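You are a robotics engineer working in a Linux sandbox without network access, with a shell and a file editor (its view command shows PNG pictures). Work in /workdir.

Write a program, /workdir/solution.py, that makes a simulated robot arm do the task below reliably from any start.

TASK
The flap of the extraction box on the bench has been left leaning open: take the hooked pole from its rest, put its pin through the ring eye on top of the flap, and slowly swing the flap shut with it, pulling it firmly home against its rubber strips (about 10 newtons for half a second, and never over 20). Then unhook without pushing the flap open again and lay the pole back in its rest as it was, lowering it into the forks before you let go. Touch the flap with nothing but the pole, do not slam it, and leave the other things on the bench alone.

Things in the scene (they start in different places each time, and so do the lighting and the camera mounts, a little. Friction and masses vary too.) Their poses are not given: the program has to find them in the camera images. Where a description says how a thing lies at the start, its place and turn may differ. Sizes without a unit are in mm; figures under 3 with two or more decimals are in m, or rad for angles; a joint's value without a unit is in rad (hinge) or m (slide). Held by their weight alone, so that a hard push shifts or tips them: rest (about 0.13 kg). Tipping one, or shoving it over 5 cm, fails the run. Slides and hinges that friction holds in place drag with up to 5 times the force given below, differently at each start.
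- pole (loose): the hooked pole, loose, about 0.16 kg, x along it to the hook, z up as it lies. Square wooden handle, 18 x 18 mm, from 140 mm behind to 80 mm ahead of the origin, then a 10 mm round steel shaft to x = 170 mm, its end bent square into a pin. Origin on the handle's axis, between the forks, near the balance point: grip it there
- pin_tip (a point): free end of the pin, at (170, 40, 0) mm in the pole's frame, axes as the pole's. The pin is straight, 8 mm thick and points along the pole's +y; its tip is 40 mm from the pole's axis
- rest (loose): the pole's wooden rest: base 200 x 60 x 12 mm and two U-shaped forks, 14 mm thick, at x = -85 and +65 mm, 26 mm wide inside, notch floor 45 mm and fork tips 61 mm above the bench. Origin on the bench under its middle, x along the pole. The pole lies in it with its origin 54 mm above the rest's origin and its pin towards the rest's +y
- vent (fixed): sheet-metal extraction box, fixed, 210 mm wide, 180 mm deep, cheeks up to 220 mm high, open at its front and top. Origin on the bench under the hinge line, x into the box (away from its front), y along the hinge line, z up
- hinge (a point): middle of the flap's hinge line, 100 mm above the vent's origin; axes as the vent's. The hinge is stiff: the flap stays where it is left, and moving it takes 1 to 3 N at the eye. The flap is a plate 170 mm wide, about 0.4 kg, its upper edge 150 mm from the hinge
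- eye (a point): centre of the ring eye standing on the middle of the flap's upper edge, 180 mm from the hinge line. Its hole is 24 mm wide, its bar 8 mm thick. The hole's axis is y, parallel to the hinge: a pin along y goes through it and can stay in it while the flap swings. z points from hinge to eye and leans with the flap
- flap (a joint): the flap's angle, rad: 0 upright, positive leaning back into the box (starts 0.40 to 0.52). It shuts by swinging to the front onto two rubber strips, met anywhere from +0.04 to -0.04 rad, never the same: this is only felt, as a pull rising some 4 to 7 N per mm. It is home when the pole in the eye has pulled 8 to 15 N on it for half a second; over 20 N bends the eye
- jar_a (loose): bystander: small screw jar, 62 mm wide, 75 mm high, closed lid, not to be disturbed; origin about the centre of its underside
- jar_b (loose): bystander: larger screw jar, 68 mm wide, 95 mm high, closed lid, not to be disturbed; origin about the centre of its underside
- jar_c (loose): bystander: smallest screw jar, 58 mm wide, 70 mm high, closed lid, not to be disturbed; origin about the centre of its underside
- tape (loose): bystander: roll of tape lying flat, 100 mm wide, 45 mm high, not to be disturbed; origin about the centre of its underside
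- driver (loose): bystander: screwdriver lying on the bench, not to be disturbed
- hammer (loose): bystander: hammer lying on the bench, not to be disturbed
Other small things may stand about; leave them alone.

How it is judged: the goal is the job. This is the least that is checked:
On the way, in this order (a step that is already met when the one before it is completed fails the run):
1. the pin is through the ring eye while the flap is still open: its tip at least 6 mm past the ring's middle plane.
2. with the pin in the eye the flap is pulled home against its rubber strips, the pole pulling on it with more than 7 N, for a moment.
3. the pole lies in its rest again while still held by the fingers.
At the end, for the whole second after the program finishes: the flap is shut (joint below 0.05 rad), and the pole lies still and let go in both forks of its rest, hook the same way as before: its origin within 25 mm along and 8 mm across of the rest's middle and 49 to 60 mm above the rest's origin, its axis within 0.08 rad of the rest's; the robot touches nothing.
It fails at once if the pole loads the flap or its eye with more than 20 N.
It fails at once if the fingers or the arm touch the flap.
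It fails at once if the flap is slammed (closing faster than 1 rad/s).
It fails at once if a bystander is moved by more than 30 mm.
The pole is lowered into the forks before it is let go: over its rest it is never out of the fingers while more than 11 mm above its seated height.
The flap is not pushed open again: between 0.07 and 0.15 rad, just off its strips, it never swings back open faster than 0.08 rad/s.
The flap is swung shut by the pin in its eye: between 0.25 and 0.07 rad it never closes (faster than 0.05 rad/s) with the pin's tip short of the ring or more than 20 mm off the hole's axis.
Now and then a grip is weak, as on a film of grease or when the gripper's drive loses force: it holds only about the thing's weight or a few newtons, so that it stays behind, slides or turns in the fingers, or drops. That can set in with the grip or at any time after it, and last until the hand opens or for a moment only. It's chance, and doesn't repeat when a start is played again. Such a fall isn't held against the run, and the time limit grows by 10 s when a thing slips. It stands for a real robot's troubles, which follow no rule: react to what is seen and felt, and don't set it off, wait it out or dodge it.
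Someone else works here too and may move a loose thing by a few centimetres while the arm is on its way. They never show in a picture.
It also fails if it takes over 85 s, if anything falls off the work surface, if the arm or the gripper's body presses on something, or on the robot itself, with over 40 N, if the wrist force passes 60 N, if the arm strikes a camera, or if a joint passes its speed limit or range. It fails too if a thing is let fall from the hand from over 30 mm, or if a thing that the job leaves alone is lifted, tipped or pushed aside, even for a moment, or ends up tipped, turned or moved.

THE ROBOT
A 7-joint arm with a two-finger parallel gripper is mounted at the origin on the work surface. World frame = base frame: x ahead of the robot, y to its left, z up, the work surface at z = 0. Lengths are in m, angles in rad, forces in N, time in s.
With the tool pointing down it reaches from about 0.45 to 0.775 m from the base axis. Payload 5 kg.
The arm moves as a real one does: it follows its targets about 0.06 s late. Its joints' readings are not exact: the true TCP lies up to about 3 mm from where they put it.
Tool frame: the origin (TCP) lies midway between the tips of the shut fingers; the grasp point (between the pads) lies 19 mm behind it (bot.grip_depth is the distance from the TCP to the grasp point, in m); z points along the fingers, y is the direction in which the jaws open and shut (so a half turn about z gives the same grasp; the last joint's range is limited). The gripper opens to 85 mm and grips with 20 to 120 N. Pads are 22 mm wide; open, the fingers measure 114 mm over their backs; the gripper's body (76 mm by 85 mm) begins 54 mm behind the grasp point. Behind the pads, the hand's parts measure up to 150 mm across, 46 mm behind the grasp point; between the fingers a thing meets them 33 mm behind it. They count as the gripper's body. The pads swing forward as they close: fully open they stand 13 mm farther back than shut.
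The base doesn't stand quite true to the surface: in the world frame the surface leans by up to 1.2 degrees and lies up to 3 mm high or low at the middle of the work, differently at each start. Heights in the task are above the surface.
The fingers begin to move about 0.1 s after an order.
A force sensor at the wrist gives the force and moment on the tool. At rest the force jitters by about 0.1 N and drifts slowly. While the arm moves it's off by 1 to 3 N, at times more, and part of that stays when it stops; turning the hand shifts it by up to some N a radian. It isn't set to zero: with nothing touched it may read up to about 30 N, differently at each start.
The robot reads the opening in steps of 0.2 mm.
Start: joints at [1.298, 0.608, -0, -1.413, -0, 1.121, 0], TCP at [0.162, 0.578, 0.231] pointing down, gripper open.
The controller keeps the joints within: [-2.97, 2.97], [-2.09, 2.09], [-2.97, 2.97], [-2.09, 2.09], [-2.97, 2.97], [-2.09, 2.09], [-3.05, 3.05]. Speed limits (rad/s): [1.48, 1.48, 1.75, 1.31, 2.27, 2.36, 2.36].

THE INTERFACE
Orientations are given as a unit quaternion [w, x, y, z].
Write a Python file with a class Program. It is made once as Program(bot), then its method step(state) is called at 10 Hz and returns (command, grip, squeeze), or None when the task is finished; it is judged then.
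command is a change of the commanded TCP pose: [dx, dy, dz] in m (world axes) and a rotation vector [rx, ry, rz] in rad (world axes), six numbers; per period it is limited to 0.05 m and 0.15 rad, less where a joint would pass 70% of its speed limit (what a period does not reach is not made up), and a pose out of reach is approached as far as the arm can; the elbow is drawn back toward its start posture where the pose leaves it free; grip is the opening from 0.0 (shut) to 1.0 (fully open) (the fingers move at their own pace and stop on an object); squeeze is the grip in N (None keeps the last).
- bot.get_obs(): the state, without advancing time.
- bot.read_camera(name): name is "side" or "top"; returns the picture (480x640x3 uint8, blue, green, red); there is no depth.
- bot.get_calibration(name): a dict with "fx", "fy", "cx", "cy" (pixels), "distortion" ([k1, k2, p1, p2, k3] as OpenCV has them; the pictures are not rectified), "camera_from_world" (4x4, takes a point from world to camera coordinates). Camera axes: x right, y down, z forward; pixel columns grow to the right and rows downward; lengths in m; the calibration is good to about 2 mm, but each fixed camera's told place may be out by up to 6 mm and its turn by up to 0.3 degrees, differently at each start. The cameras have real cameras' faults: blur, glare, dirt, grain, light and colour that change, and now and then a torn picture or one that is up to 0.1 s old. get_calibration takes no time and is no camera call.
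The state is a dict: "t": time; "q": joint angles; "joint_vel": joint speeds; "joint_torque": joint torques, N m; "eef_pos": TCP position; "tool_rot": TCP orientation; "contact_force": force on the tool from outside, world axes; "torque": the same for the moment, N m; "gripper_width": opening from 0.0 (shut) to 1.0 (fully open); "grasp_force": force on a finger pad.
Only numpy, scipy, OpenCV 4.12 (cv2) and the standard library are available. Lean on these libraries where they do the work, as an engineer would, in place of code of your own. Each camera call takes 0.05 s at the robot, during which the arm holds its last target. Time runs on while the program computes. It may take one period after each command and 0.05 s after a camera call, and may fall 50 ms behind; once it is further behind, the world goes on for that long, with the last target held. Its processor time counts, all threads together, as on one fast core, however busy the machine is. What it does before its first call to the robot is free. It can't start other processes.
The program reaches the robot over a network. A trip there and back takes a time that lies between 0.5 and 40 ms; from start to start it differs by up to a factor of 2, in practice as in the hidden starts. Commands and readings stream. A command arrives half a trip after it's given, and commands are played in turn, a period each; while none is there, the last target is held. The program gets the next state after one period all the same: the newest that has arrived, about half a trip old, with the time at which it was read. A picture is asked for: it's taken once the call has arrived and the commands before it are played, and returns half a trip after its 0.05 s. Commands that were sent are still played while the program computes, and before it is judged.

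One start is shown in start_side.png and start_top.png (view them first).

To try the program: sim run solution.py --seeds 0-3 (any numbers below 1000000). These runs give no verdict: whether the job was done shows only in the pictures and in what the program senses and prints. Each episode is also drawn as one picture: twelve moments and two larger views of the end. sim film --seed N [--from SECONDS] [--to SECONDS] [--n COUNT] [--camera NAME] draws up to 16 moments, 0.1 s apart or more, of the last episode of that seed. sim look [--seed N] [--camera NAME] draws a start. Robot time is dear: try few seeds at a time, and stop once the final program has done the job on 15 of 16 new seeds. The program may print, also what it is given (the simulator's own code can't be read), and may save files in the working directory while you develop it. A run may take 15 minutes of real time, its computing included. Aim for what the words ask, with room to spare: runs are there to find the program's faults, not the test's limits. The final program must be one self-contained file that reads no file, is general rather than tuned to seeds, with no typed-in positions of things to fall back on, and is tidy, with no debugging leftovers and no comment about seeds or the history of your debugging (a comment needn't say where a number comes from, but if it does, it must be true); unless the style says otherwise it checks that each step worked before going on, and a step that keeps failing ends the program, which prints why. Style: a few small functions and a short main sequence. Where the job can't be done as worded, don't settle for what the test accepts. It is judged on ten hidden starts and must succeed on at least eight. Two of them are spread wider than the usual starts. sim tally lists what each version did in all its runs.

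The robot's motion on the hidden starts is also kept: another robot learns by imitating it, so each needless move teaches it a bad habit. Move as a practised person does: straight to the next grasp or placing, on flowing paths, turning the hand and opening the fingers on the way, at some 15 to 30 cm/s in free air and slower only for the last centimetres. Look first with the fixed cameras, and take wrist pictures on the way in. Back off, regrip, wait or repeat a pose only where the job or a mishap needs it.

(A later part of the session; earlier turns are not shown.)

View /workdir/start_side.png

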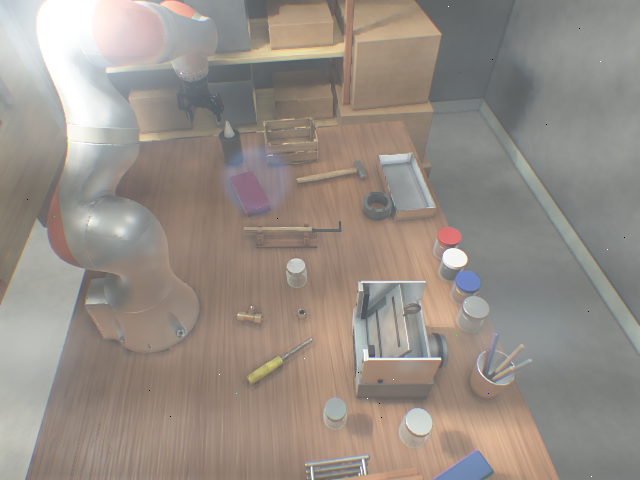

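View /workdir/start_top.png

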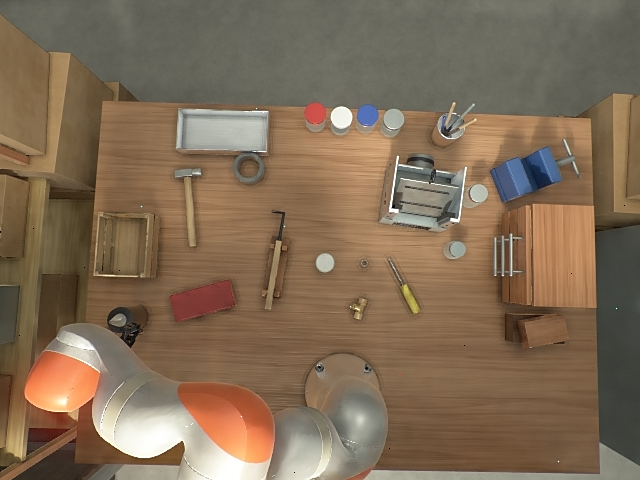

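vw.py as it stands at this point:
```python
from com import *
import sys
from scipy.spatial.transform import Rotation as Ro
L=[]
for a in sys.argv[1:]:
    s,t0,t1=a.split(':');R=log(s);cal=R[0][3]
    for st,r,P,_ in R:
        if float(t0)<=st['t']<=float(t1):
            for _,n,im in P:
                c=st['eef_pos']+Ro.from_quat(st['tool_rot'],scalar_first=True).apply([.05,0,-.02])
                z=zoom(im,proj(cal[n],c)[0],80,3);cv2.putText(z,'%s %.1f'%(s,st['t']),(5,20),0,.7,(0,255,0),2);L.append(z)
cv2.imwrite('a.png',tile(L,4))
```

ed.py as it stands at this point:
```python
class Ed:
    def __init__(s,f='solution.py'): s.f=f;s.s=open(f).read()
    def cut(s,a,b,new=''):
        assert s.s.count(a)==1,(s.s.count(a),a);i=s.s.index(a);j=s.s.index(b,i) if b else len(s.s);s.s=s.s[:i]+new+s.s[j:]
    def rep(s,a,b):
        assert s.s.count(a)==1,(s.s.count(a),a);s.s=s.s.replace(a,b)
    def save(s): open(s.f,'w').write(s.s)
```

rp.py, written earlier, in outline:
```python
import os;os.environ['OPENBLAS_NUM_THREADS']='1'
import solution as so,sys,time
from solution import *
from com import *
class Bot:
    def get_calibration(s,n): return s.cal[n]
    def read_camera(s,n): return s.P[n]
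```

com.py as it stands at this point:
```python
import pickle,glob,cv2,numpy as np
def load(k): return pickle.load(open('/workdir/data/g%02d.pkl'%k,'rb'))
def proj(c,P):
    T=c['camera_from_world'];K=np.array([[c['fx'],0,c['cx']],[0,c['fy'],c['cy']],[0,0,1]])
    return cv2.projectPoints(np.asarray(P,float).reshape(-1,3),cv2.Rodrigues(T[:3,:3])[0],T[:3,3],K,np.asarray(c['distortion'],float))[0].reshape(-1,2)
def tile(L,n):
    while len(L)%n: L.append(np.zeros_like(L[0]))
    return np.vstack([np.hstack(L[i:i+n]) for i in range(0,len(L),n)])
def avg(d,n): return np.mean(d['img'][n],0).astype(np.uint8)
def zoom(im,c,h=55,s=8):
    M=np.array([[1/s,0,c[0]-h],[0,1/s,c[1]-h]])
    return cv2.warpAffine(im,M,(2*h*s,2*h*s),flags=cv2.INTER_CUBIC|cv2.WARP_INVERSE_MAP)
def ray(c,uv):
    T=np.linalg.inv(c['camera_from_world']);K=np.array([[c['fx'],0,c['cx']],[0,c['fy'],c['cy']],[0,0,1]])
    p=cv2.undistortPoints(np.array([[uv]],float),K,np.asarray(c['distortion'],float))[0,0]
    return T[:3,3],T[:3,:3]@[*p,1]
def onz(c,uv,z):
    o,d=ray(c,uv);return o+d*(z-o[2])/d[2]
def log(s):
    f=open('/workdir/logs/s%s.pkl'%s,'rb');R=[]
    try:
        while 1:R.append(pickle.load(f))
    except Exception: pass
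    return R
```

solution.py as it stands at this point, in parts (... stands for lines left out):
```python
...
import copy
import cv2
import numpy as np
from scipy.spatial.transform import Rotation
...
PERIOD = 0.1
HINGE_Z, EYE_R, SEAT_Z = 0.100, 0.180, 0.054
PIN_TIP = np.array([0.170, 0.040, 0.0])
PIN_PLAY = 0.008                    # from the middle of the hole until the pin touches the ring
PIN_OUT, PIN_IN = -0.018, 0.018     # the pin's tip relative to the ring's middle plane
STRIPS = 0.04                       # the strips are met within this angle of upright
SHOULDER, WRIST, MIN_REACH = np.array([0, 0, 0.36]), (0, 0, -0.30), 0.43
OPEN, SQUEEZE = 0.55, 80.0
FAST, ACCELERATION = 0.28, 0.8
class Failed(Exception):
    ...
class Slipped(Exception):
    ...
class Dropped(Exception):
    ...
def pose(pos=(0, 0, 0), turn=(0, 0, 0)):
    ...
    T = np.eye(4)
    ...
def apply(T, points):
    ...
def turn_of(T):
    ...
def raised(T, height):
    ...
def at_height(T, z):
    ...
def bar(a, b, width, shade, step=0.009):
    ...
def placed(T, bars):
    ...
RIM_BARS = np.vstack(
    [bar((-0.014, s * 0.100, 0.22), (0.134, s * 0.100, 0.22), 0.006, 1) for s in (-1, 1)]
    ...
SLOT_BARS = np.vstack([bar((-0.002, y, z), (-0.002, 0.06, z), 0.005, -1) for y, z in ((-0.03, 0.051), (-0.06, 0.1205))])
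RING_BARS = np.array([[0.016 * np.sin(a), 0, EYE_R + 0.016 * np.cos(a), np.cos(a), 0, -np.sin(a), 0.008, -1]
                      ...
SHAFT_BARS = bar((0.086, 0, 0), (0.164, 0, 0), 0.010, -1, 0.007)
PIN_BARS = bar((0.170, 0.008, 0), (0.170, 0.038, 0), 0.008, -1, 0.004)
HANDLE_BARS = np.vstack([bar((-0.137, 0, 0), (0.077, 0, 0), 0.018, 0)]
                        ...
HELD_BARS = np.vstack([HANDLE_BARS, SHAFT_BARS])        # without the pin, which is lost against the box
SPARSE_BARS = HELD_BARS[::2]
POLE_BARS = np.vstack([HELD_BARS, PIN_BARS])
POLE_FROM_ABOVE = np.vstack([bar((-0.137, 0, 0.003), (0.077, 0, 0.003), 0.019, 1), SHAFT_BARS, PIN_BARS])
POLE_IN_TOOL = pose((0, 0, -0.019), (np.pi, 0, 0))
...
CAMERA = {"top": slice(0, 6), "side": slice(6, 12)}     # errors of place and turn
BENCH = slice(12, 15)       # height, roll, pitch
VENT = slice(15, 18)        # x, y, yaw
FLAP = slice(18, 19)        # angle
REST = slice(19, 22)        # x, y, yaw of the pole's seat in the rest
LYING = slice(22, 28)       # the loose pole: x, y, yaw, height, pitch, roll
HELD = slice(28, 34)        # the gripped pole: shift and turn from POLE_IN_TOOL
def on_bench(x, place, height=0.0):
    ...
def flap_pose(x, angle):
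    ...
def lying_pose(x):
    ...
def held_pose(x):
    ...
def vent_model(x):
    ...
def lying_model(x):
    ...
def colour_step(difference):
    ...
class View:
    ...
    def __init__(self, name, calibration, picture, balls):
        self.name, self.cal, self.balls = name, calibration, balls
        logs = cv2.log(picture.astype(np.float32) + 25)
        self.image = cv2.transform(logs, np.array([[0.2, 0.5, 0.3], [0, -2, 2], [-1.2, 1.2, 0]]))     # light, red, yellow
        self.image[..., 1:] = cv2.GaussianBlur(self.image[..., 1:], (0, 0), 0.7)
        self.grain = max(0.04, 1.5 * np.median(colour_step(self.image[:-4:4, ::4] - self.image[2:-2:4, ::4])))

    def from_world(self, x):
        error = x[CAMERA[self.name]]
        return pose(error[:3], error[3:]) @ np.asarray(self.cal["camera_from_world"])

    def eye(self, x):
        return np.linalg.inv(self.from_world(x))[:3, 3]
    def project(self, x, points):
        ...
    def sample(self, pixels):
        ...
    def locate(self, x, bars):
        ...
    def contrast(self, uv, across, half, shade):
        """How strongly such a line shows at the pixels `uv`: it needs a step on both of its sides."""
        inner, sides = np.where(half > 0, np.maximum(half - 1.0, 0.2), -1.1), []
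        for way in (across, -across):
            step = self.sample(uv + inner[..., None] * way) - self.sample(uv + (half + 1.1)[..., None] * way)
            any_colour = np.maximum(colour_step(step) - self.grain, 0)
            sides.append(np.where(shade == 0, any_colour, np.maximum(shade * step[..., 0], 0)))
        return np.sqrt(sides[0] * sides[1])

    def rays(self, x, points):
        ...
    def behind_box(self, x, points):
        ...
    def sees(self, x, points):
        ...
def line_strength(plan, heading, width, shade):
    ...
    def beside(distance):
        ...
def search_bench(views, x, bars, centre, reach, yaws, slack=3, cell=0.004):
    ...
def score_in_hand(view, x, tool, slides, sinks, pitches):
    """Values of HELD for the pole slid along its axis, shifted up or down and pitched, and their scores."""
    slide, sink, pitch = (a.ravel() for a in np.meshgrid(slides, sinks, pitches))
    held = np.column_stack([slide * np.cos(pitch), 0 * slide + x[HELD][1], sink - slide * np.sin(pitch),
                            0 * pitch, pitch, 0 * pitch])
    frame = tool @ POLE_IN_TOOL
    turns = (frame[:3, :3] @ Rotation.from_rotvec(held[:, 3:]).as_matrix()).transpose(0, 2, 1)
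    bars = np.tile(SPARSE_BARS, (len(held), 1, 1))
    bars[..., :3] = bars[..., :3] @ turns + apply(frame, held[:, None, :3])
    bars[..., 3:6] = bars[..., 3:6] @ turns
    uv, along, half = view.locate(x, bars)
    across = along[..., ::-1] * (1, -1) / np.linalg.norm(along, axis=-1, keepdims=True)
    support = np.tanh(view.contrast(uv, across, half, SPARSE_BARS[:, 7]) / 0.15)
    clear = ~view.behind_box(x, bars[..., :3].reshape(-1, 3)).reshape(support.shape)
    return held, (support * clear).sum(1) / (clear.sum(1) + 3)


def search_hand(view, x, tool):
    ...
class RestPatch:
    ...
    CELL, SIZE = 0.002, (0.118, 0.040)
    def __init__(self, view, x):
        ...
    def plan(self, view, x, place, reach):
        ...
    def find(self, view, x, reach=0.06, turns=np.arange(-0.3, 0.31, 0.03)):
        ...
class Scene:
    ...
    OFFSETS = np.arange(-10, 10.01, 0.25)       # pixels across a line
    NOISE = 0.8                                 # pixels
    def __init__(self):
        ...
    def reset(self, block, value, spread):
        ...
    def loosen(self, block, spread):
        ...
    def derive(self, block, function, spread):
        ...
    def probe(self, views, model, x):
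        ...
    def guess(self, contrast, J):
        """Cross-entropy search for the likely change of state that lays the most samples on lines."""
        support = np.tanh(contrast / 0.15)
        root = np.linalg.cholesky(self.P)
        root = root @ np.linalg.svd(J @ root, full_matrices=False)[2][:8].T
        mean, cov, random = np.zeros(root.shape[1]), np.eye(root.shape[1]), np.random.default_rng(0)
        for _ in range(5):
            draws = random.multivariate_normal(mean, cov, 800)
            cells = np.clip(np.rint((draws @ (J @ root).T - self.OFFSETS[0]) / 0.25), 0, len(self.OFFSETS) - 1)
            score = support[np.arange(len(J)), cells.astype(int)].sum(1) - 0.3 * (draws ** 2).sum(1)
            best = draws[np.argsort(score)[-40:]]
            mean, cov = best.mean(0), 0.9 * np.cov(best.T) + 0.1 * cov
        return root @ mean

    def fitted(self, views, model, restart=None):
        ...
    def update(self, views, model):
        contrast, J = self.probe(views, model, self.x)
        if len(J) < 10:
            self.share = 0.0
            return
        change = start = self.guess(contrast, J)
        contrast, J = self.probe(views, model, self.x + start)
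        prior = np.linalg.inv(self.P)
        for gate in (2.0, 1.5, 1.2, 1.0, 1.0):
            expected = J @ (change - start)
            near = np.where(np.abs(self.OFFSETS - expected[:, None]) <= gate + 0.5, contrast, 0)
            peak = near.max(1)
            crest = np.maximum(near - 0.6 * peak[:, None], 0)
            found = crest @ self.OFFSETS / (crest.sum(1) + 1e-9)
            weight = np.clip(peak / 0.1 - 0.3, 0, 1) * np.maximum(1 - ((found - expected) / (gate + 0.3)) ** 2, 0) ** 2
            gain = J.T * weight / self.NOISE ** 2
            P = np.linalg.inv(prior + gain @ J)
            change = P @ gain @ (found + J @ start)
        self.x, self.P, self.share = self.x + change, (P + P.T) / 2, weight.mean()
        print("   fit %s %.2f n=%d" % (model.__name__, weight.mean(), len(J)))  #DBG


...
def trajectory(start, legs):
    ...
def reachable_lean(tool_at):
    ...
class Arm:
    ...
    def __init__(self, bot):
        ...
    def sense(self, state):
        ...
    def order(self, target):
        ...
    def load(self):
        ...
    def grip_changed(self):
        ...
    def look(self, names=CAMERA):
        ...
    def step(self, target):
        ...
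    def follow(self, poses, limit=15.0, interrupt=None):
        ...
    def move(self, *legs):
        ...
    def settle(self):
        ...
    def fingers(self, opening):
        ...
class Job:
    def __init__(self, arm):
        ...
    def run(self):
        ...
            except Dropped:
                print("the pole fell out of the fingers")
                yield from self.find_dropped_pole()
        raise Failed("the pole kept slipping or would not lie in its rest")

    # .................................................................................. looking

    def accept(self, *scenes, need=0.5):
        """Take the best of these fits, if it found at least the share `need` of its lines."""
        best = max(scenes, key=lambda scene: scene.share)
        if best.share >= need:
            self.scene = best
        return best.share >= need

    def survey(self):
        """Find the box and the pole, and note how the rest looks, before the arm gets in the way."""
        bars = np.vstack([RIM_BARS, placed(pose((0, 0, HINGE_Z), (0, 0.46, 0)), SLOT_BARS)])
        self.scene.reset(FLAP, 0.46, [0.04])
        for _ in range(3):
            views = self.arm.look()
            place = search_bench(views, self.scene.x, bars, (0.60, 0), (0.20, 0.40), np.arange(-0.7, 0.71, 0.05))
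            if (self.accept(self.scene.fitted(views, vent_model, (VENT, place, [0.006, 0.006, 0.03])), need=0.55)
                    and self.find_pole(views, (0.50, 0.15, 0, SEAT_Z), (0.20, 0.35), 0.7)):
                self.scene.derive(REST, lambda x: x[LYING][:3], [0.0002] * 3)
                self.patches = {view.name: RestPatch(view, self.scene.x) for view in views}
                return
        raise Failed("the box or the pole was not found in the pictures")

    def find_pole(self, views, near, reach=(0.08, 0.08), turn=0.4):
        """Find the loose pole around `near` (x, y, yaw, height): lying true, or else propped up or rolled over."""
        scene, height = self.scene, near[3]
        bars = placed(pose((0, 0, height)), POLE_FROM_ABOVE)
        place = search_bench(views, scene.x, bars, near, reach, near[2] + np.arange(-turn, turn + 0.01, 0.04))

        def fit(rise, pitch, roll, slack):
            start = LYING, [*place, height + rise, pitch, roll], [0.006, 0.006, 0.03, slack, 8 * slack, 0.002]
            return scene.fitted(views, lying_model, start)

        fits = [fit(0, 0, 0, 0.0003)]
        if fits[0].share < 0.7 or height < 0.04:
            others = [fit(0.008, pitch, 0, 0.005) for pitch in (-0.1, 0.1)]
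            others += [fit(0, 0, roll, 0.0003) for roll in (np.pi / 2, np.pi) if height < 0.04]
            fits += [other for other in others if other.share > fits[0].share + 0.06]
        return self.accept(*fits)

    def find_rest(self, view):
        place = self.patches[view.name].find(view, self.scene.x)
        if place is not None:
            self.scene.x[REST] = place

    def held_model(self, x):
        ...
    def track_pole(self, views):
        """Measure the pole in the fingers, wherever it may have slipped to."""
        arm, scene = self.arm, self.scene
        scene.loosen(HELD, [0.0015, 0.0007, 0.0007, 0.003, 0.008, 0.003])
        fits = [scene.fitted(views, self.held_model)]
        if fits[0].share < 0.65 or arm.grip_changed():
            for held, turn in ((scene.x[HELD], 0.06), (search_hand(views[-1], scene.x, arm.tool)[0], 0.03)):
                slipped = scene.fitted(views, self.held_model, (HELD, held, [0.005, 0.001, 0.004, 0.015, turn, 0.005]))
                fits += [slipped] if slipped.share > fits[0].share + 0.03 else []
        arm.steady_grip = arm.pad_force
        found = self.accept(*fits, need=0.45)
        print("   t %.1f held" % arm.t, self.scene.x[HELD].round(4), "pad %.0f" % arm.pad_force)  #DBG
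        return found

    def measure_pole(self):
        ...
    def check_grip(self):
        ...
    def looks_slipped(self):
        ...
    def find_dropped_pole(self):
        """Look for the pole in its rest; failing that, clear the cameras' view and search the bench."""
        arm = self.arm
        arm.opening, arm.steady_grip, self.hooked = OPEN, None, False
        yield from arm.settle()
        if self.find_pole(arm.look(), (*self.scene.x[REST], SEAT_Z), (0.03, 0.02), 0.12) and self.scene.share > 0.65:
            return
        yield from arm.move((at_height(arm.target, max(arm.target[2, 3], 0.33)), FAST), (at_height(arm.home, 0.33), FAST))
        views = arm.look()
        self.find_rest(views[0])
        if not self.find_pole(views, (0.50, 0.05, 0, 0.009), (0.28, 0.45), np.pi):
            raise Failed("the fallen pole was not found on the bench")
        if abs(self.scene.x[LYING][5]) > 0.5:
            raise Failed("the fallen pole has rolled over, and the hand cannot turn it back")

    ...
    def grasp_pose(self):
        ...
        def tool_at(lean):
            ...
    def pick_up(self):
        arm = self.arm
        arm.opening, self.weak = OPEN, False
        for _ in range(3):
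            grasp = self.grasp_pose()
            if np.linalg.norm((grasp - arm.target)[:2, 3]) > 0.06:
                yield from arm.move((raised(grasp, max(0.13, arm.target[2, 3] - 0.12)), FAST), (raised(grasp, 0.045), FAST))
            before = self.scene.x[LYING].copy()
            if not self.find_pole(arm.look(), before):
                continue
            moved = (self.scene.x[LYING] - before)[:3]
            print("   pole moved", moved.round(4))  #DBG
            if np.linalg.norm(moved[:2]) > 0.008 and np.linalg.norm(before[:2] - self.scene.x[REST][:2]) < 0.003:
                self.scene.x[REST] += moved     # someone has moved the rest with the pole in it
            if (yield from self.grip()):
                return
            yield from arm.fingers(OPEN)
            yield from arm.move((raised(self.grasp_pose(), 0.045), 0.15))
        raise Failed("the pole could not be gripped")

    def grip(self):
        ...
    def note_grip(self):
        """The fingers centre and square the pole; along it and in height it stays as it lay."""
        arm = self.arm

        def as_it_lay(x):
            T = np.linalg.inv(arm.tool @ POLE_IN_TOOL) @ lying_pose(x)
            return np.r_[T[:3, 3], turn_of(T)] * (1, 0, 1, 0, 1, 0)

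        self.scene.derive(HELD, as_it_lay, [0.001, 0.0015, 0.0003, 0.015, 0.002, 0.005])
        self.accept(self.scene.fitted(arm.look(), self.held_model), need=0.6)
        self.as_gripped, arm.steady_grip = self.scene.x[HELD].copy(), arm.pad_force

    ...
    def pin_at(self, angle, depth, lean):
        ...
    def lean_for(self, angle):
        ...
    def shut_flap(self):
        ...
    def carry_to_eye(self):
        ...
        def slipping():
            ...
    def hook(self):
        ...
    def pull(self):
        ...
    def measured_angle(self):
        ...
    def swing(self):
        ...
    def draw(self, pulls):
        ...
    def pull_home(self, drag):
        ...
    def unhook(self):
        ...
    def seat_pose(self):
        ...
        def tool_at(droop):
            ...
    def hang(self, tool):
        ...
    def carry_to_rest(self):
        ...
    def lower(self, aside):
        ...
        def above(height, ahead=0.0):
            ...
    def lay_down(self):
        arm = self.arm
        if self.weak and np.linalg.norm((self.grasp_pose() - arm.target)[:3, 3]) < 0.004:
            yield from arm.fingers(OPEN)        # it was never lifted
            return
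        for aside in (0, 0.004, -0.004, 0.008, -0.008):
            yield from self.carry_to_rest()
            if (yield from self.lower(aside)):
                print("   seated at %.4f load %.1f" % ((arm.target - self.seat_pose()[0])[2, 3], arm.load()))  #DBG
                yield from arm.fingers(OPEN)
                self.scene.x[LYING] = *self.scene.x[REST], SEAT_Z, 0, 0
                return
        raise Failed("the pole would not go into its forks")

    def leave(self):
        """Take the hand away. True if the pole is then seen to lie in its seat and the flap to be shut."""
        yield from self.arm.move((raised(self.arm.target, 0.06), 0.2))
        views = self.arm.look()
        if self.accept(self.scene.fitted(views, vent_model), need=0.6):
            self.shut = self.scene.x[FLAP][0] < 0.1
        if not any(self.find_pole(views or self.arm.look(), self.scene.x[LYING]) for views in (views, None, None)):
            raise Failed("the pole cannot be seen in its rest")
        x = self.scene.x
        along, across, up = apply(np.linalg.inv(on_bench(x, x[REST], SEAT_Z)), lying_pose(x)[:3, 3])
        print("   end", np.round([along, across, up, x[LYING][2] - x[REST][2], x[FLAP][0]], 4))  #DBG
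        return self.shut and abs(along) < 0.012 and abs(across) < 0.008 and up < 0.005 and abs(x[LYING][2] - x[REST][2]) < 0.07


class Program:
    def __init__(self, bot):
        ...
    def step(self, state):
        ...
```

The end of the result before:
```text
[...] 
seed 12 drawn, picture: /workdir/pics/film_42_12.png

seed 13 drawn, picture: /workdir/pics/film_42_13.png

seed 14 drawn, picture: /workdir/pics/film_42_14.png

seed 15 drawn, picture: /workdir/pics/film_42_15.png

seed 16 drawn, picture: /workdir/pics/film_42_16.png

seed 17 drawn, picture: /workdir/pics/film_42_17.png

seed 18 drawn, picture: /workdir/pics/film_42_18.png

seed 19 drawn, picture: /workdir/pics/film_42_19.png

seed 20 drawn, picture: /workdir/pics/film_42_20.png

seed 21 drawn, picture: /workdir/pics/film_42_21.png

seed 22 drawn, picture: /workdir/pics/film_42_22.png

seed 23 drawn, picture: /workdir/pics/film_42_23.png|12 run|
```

```bash
cd /workdir; python3 vw.py 21:2:4.3 14:8:8.5 15:4.4:5.2 17:3:4.2 17:9:9.6 16:20.5:23 12:8:8.5 20:8:8.6; grep 'rest side' out.txt
```

View /workdir/a.png

```text
       rest side 0.80 spread [1 1 1]
       rest side 0.62 spread [2 1 9]
       rest side 0.66 spread [1 1 1]
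       rest side 0.88 spread [1 1 1]
       rest side 0.82 spread [3 1 3]
       rest side 0.17 spread [1 1 1]
       rest side 0.59 spread [1 1 1]
       rest side 0.86 spread [1 1 1]
       rest side 0.66 spread [1 1 1]
       rest side 0.73 spread [1 2 1]
       rest side 0.60 spread [1 2 1]
```

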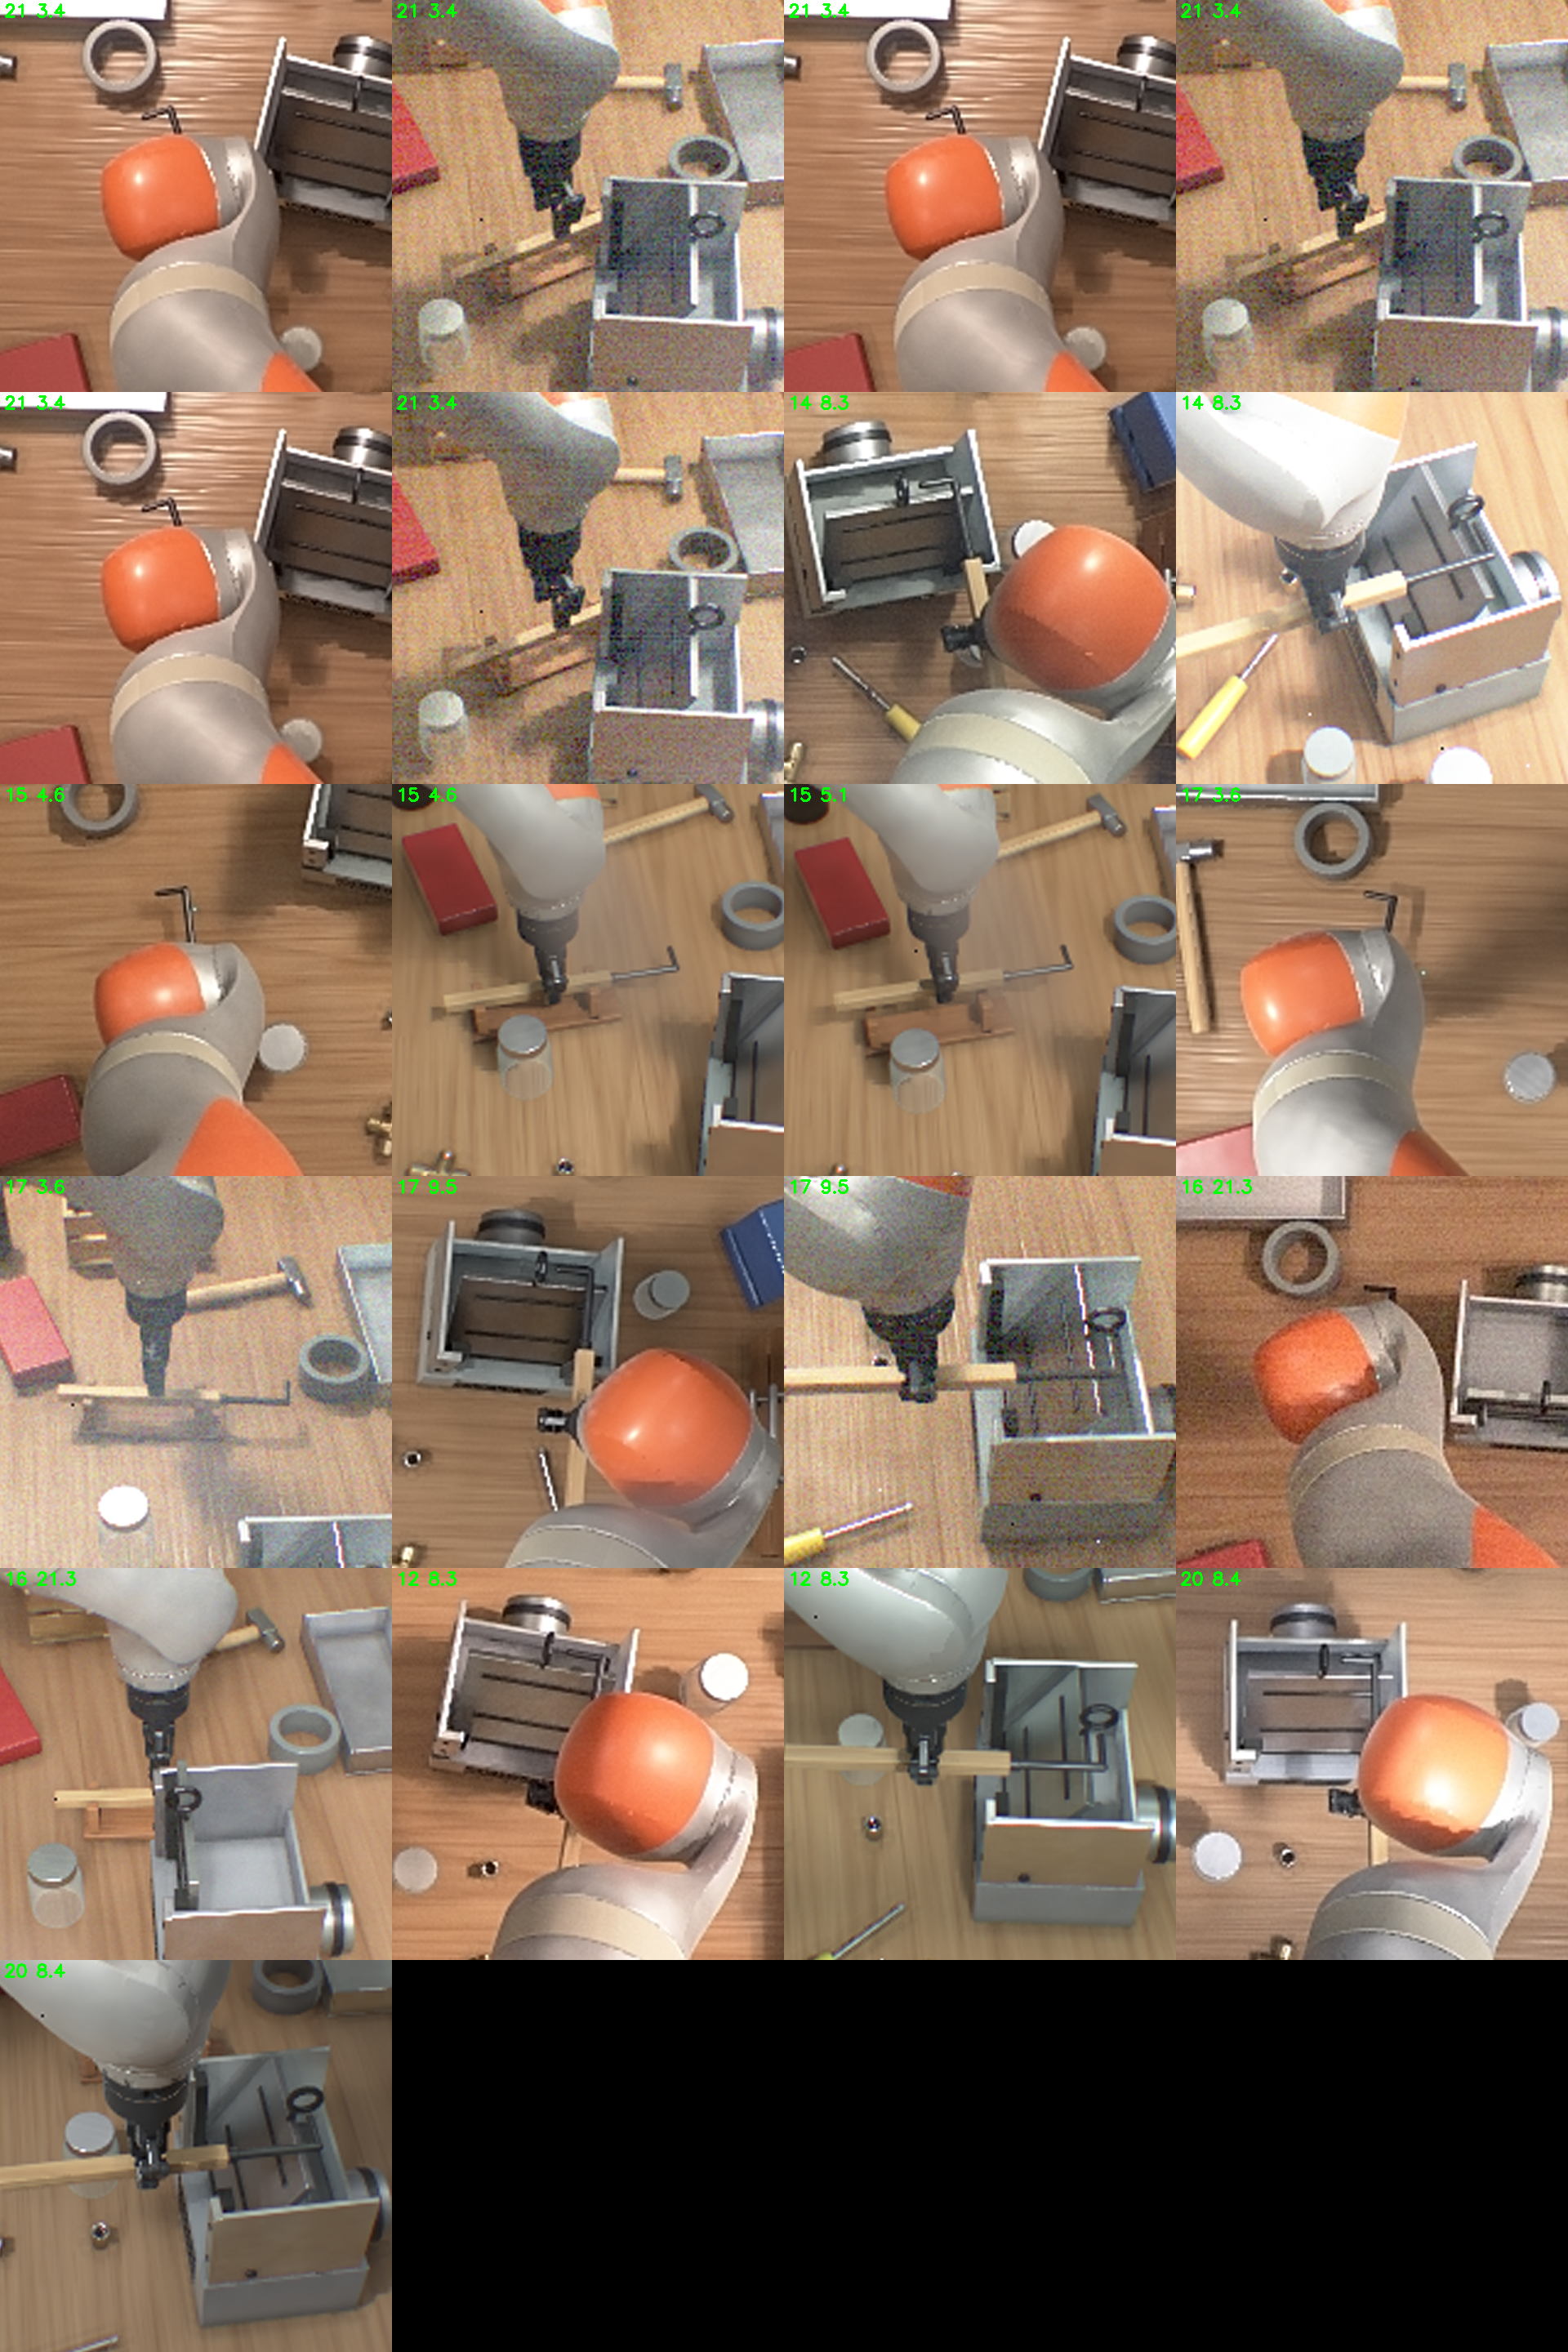

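```bash
cd /workdir; python3 - <<'E'
from ed import Ed
e=Ed()
e.cut('        self.image[..., 1:] = cv2','    def from_world','''        self.grain = self.roughness()
        if self.grain > 0.08:
            self.image[..., 1:] = cv2.GaussianBlur(self.image[..., 1:], (0, 0), 0.8)
            self.grain = self.roughness()

    def roughness(self):
        """The usual colour step between nearby pixels, which a line must exceed."""
        return max(0.025, np.median(colour_step(self.image[:-4:4, ::4] - self.image[2:-2:4, ::4])))

''')
e.cut('            any_colour =','    def rays','''            lighter = shade * (step @ np.float32([1, 0, 0])) + np.where(shade < 0, -0.4 * step[..., 1], 0)   # steel is grey
            sides.append(np.maximum(np.where(shade == 0, colour_step(step) - self.grain, lighter - self.grain / 3), 0))
        return np.sqrt(sides[0] * sides[1]) / (0.045 + 0.5 * self.grain)

''')
e.rep('How strongly such a line shows at the pixels `uv`: it needs a step on both of its sides.','How strongly such a line shows at the pixels `uv` (1 is clear): it needs a step on both of its sides.')
e.rep('SPARSE_BARS[:, 7]) / 0.15)','SPARSE_BARS[:, 7]) / 1.5)')
e.rep('np.tanh(contrast / 0.15)','np.tanh(contrast / 1.5)')
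e.rep('np.clip(peak / 0.1 - 0.3, 0, 1)','np.clip(peak - 0.15, 0, 1)')
e.cut('    def accept(','    def survey','''    def accept(self, likely, *others, margin=0.08, need=0.4):
        """Take the likely fit, or another that is clearly better, if it found the share `need` of its lines."""
        best = max([likely, *others], key=lambda scene: scene.share + margin * (scene is likely))
        if best.share >= need:
            self.scene = best
        return best.share >= need

''')
e.cut('    def find_pole(','    def find_rest','''    def pole_fits(self, views, near, reach, turn):
        """Fits of the loose pole around `near` (x, y, yaw, height): lying true, then propped up or rolled over."""
        scene, height = self.scene, near[3]
        bars = placed(pose((0, 0, height)), POLE_FROM_ABOVE)
        place = search_bench(views, scene.x, bars, near, reach, near[2] + np.arange(-turn, turn + 0.01, 0.04))

        def fit(rise, pitch, roll, slack):
            start = LYING, [*place, height + rise, pitch, roll], [0.006, 0.006, 0.03, slack, 8 * slack, 0.002]
            return scene.fitted(views, lying_model, start)

        fits = [fit(0, 0, 0, 0.0003)]
        if fits[0].share < 0.6 or height < 0.04:
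            fits += [fit(0.008, pitch, 0, 0.005) for pitch in (-0.1, 0.1)]
        if height < 0.04:
            fits += [fit(0, 0, roll, 0.0003) for roll in (np.pi / 2, np.pi)]
        return fits

    def refind_pole(self, views, need=0.4):
        """Look whether the loose pole still lies where it is thought to, and find it if not."""
        self.scene.loosen(LYING, [0.001, 0.001, 0.005, 0, 0, 0])
        unmoved = self.scene.fitted(views, lying_model)
        return self.accept(unmoved, *self.pole_fits(views, self.scene.x[LYING], (0.08, 0.08), 0.4), need=need)

''')
e.rep('self.find_pole(views, (0.50, 0.15, 0, SEAT_Z), (0.20, 0.35), 0.7)','self.accept(self.pole_fits(views, (0.50, 0.15, 0, SEAT_Z), (0.20, 0.35), 0.7)[0], need=0.55)')
e.cut('        fits = [scene.fitted(views, self.held_model)]','        print("   t %.1f held"','''        fits, felt = [scene.fitted(views, self.held_model)], arm.grip_changed()
        if fits[0].share < 0.65 or felt:
            for held, turn in ((scene.x[HELD], 0.06), (search_hand(views[-1], scene.x, arm.tool)[0], 0.03)):
                fits.append(scene.fitted(views, self.held_model, (HELD, held, [0.005, 0.001, 0.004, 0.015, turn, 0.005])))
        found = self.accept(*fits, margin=0.03 if felt else 0.1)
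        if found:
            arm.steady_grip = arm.pad_force
''')
e.rep('''        if self.find_pole(arm.look(), (*self.scene.x[REST], SEAT_Z), (0.03, 0.02), 0.12) and self.scene.share > 0.65:''','''        if self.accept(*self.pole_fits(arm.look(), (*self.scene.x[REST], SEAT_Z), (0.03, 0.02), 0.12), need=0.65):''')
e.rep('''        if not self.find_pole(views, (0.50, 0.05, 0, 0.009), (0.28, 0.45), np.pi):''','''        if not self.accept(*self.pole_fits(views, (0.50, 0.05, 0, 0.009), (0.28, 0.45), np.pi), margin=0.04, need=0.55):''')
e.rep('if not self.find_pole(arm.look(), before):','if not self.refind_pole(arm.look()):')
e.rep('''        if not any(self.find_pole(views or self.arm.look(), self.scene.x[LYING]) for views in (views, None, None)):''','''        if not (self.refind_pole(views) or self.refind_pole(self.arm.look(), need=0.3)):''')
e.rep('''self.scene.x[LYING] = *self.scene.x[REST], SEAT_Z, 0, 0''','''self.scene.derive(LYING, lambda x: np.r_[x[REST], SEAT_Z, 0, 0], [0.002, 0.002, 0.015, 3e-4, 0.002, 0.002])''')
e.rep('self.held_model), need=0.6)','self.held_model), need=0.55)')
e.save()
E
cat > t5.py <<'E'
from rp import *
import builtins,glob
print=builtins.print
SH=[]
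so.__dict__['print']=lambda *a:SH.append(a[0].split()[2]) if a[0].startswith('   fit') else None
for s in sys.argv[1:]:
  R=log(s);b=Bot();b.cal=R[0][3];o='';held=False
  for i,(st,r,P,_) in enumerate(R):
    if st['grasp_force']<5: held=False
    if not P: continue
    b.P={n:im for _,n,im in P};b.get_obs=lambda:st;SH.clear()
    if i==0: arm=Arm(b);J=Job(arm);J.survey();r0=J.scene.x[REST].copy();o='/'.join(SH);continue
    arm.sense(st)
    if 'side' not in b.P: continue
    if len(b.P)==1: o+=' G%d'%J.looks_slipped()
    elif st['grasp_force']<5: ok=J.refind_pole(arm.look());o+=' L%s%s'%('/'.join(SH),((J.scene.x[LYING][:3]-r0)*1e3).round().astype(int))
    elif not held: J.note_grip();held=True;o+=' g'+'/'.join(SH)
    else:
        V=arm.look();J.track_pole(V);o+=' T%s%s'%('/'.join(SH),(J.scene.x[HELD][[0,1,2,4]]*1e3).round().astype(int))
  print(s,' '.join(o.replace('0.','.').split()))
E
python3 t5.py 0 1 $(seq 4 23); python3 -c "
from com import *
L=[]
for s in range(8,23):
  if s==21: continue
  P=[p[2] for r in log(s) for p in r[2] if p[1]=='top'];a,b=[cv2.GaussianBlur(np.log(x.mean(2)+20),(0,0),1) for x in (P[0],P[-1])];d=a-b;d-=cv2.GaussianBlur(d,(0,0),15)
  L.append(np.clip(128+d*250,0,255).astype(np.uint8)[90:360,130:540])
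cv2.imwrite('a.png',tile(L,4))"
```

View /workdir/a.png

```text
0 .85/.90 L.88/.89[0 0 1] g.93 T.81[ 1 0 0 -3] T.82[ 1 0 0 -3] T.96[ 1 0 -1 -2] T.93[ 0 0 -1 -7] L.87/.88[ 1 1 -3]
1 .90/.95 L.94/.94[ 1 0 -1] g.95 T.86[-1 1 0 -1] T.86[-1 1 0 -2] T.80[-1 1 -1 0] T.97[ 0 1 -1 -1] L.91/.95[ 1 1 -4]
4 .88/.81 L.73/.73[0 0 1] g.72 G0 T.78[ 0 -1 -2 -5] G0 T.73[ 0 -1 -2 -6] T.72[ 1 -1 -2 -6] L.78/.78[-1 0 -2]
5 .81/.93 L.86/.86[0 0 1] g.83 G0 T.78[-1 0 -1 -5] T.78[-1 0 -1 -3] T.93[-1 -1 -1 -4] L.88/.88[-1 0 0] g.82 G0 T.39/.84/.62[ -2 0 -4 120] T.89[ -1 -1 -3 119] L.83/.86[ 0 3 -10] g.86 G0 T.46/.77/.76[-3 0 -2 63] T.89[-3 0 -2 59] L.41/.67[ 6 6 -69] g.52 G0 T.53/.92/.93[ 4 0 3 72] L.84/.88[ 5 9 -58]
6 .89/.90 L.83/.82[0 1 1] g.82 G0 T.90[-3 1 1 1] G0 T.83[-3 0 1 3] T.88[-2 0 0 0] L.88/.89[-1 -1 1]
7 .89/.95 L.93/.93[0 0 2] g.86 G0 T.70[ 3 0 -1 -2] G0 T.88[ 2 0 -1 6] T.91[ 2 0 -1 -4] L.91/.92[ 0 0 -5]
8 .94/.97 L.94/.91[0 0 0] g.98 G0 T.93[-1 -1 0 -1] G0 G0 T.94[ 0 -1 0 1] L.90/.95[0 3 7]
9 .88/.91 L.91/.92[ 0 0 -2] g.91 G0 T.85[-1 1 0 5] G0 G0 T.92[0 1 0 3] L.91/.93[-1 -2 -6]
10 .84/.92 L.89/.89[1 0 1] g.95 G0 T.90[-1 1 0 1] G0 G0 T.94[-1 1 0 2] L.85/.89[ 1 -3 -8]
11 .89/.95 L.92/.92[ 0 0 -1] g.94 G0 T.90[1 0 0 7] G0 G0 T.97[-1 0 0 3] L.94/.95[ 0 -1 2]
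12 .92/.91 L.90/.90[0 0 0] g.88 G0 T.82[ 1 1 -1 5] G0 G0 T.90[ 1 1 -1 3] L.86/.88[ 0 -4 4]
13 .86/.91 L.88/.88[0 0 0] g.84 G0 T.81[ 0 0 0 13] G0 G0 T.90[ 1 0 0 10] L.87/.88[ 0 -2 -4]
14 .90/.95 L.94/.95[0 0 0] g.94 G0 T.56/.60/.78[ 18 1 -55 1227] T.34/.72/.72[ 1 0 -1 -14] G0 G0 T.91[ 1 1 -1 -4] L.96/.96[ 0 -3 -3]
15 .91/.88 L.86/.87[0 1 0] g.79 G0 T.86[0 1 0 1] T.75[ 0 1 0 -1] G0 G0 T.86[0 0 0 4] L.87/.87[ 0 -2 -3]
16 .93/.94 L.94/.95[0 0 0] g.95 G0 T.77[ 0 -1 -1 -2] G0 G0 T.94[ 0 -1 -1 0] L.89/.72[0 1 0]
17 .84/.89 L.70/.70[0 0 0] g.87 G0 T.41/.94/.94[-2 0 -1 96] T.68[ -1 0 -1 103] G0 G0 T.90[ 0 0 -1 100] L.85/.86[ 2 0 -6]
18 .85/.90 L.81/.81[0 0 0] g.94 G0 T.84[-3 1 0 2] G0 G0 T.95[-4 0 0 2] L.81/.88[ 1 -3 -6]
19 .92/.93 L.91/.91[ 0 0 -1] g.95 G0 T.69[-2 2 -1 3] G0 G0 T.91[-2 1 -2 2] L.92/.93[-2 -3 1]
20 .89/.95 L.92/.91[ 0 0 -1] g.92 G0 T.80[ 0 0 1 -2] G0 G0 T.96[ 0 -1 0 1] L.92/.94[0 1 5]
21 .83/.90 L.71/.69[ 0 0 -1]
22 .91/.92 L.93/.94[0 0 0] g.96 G0 T.68[ 1 -1 -2 10] G0 G0 T.95[ 1 0 -2 9] L.95/.95[-1 -2 -1]
23 .92/.93 L.94/.94[ 0 0 -1] g.92 G0 T.70[0 0 0 1] G0 G0 T.93[0 0 0 2] L.93/.92[ 0 -1 0]
```

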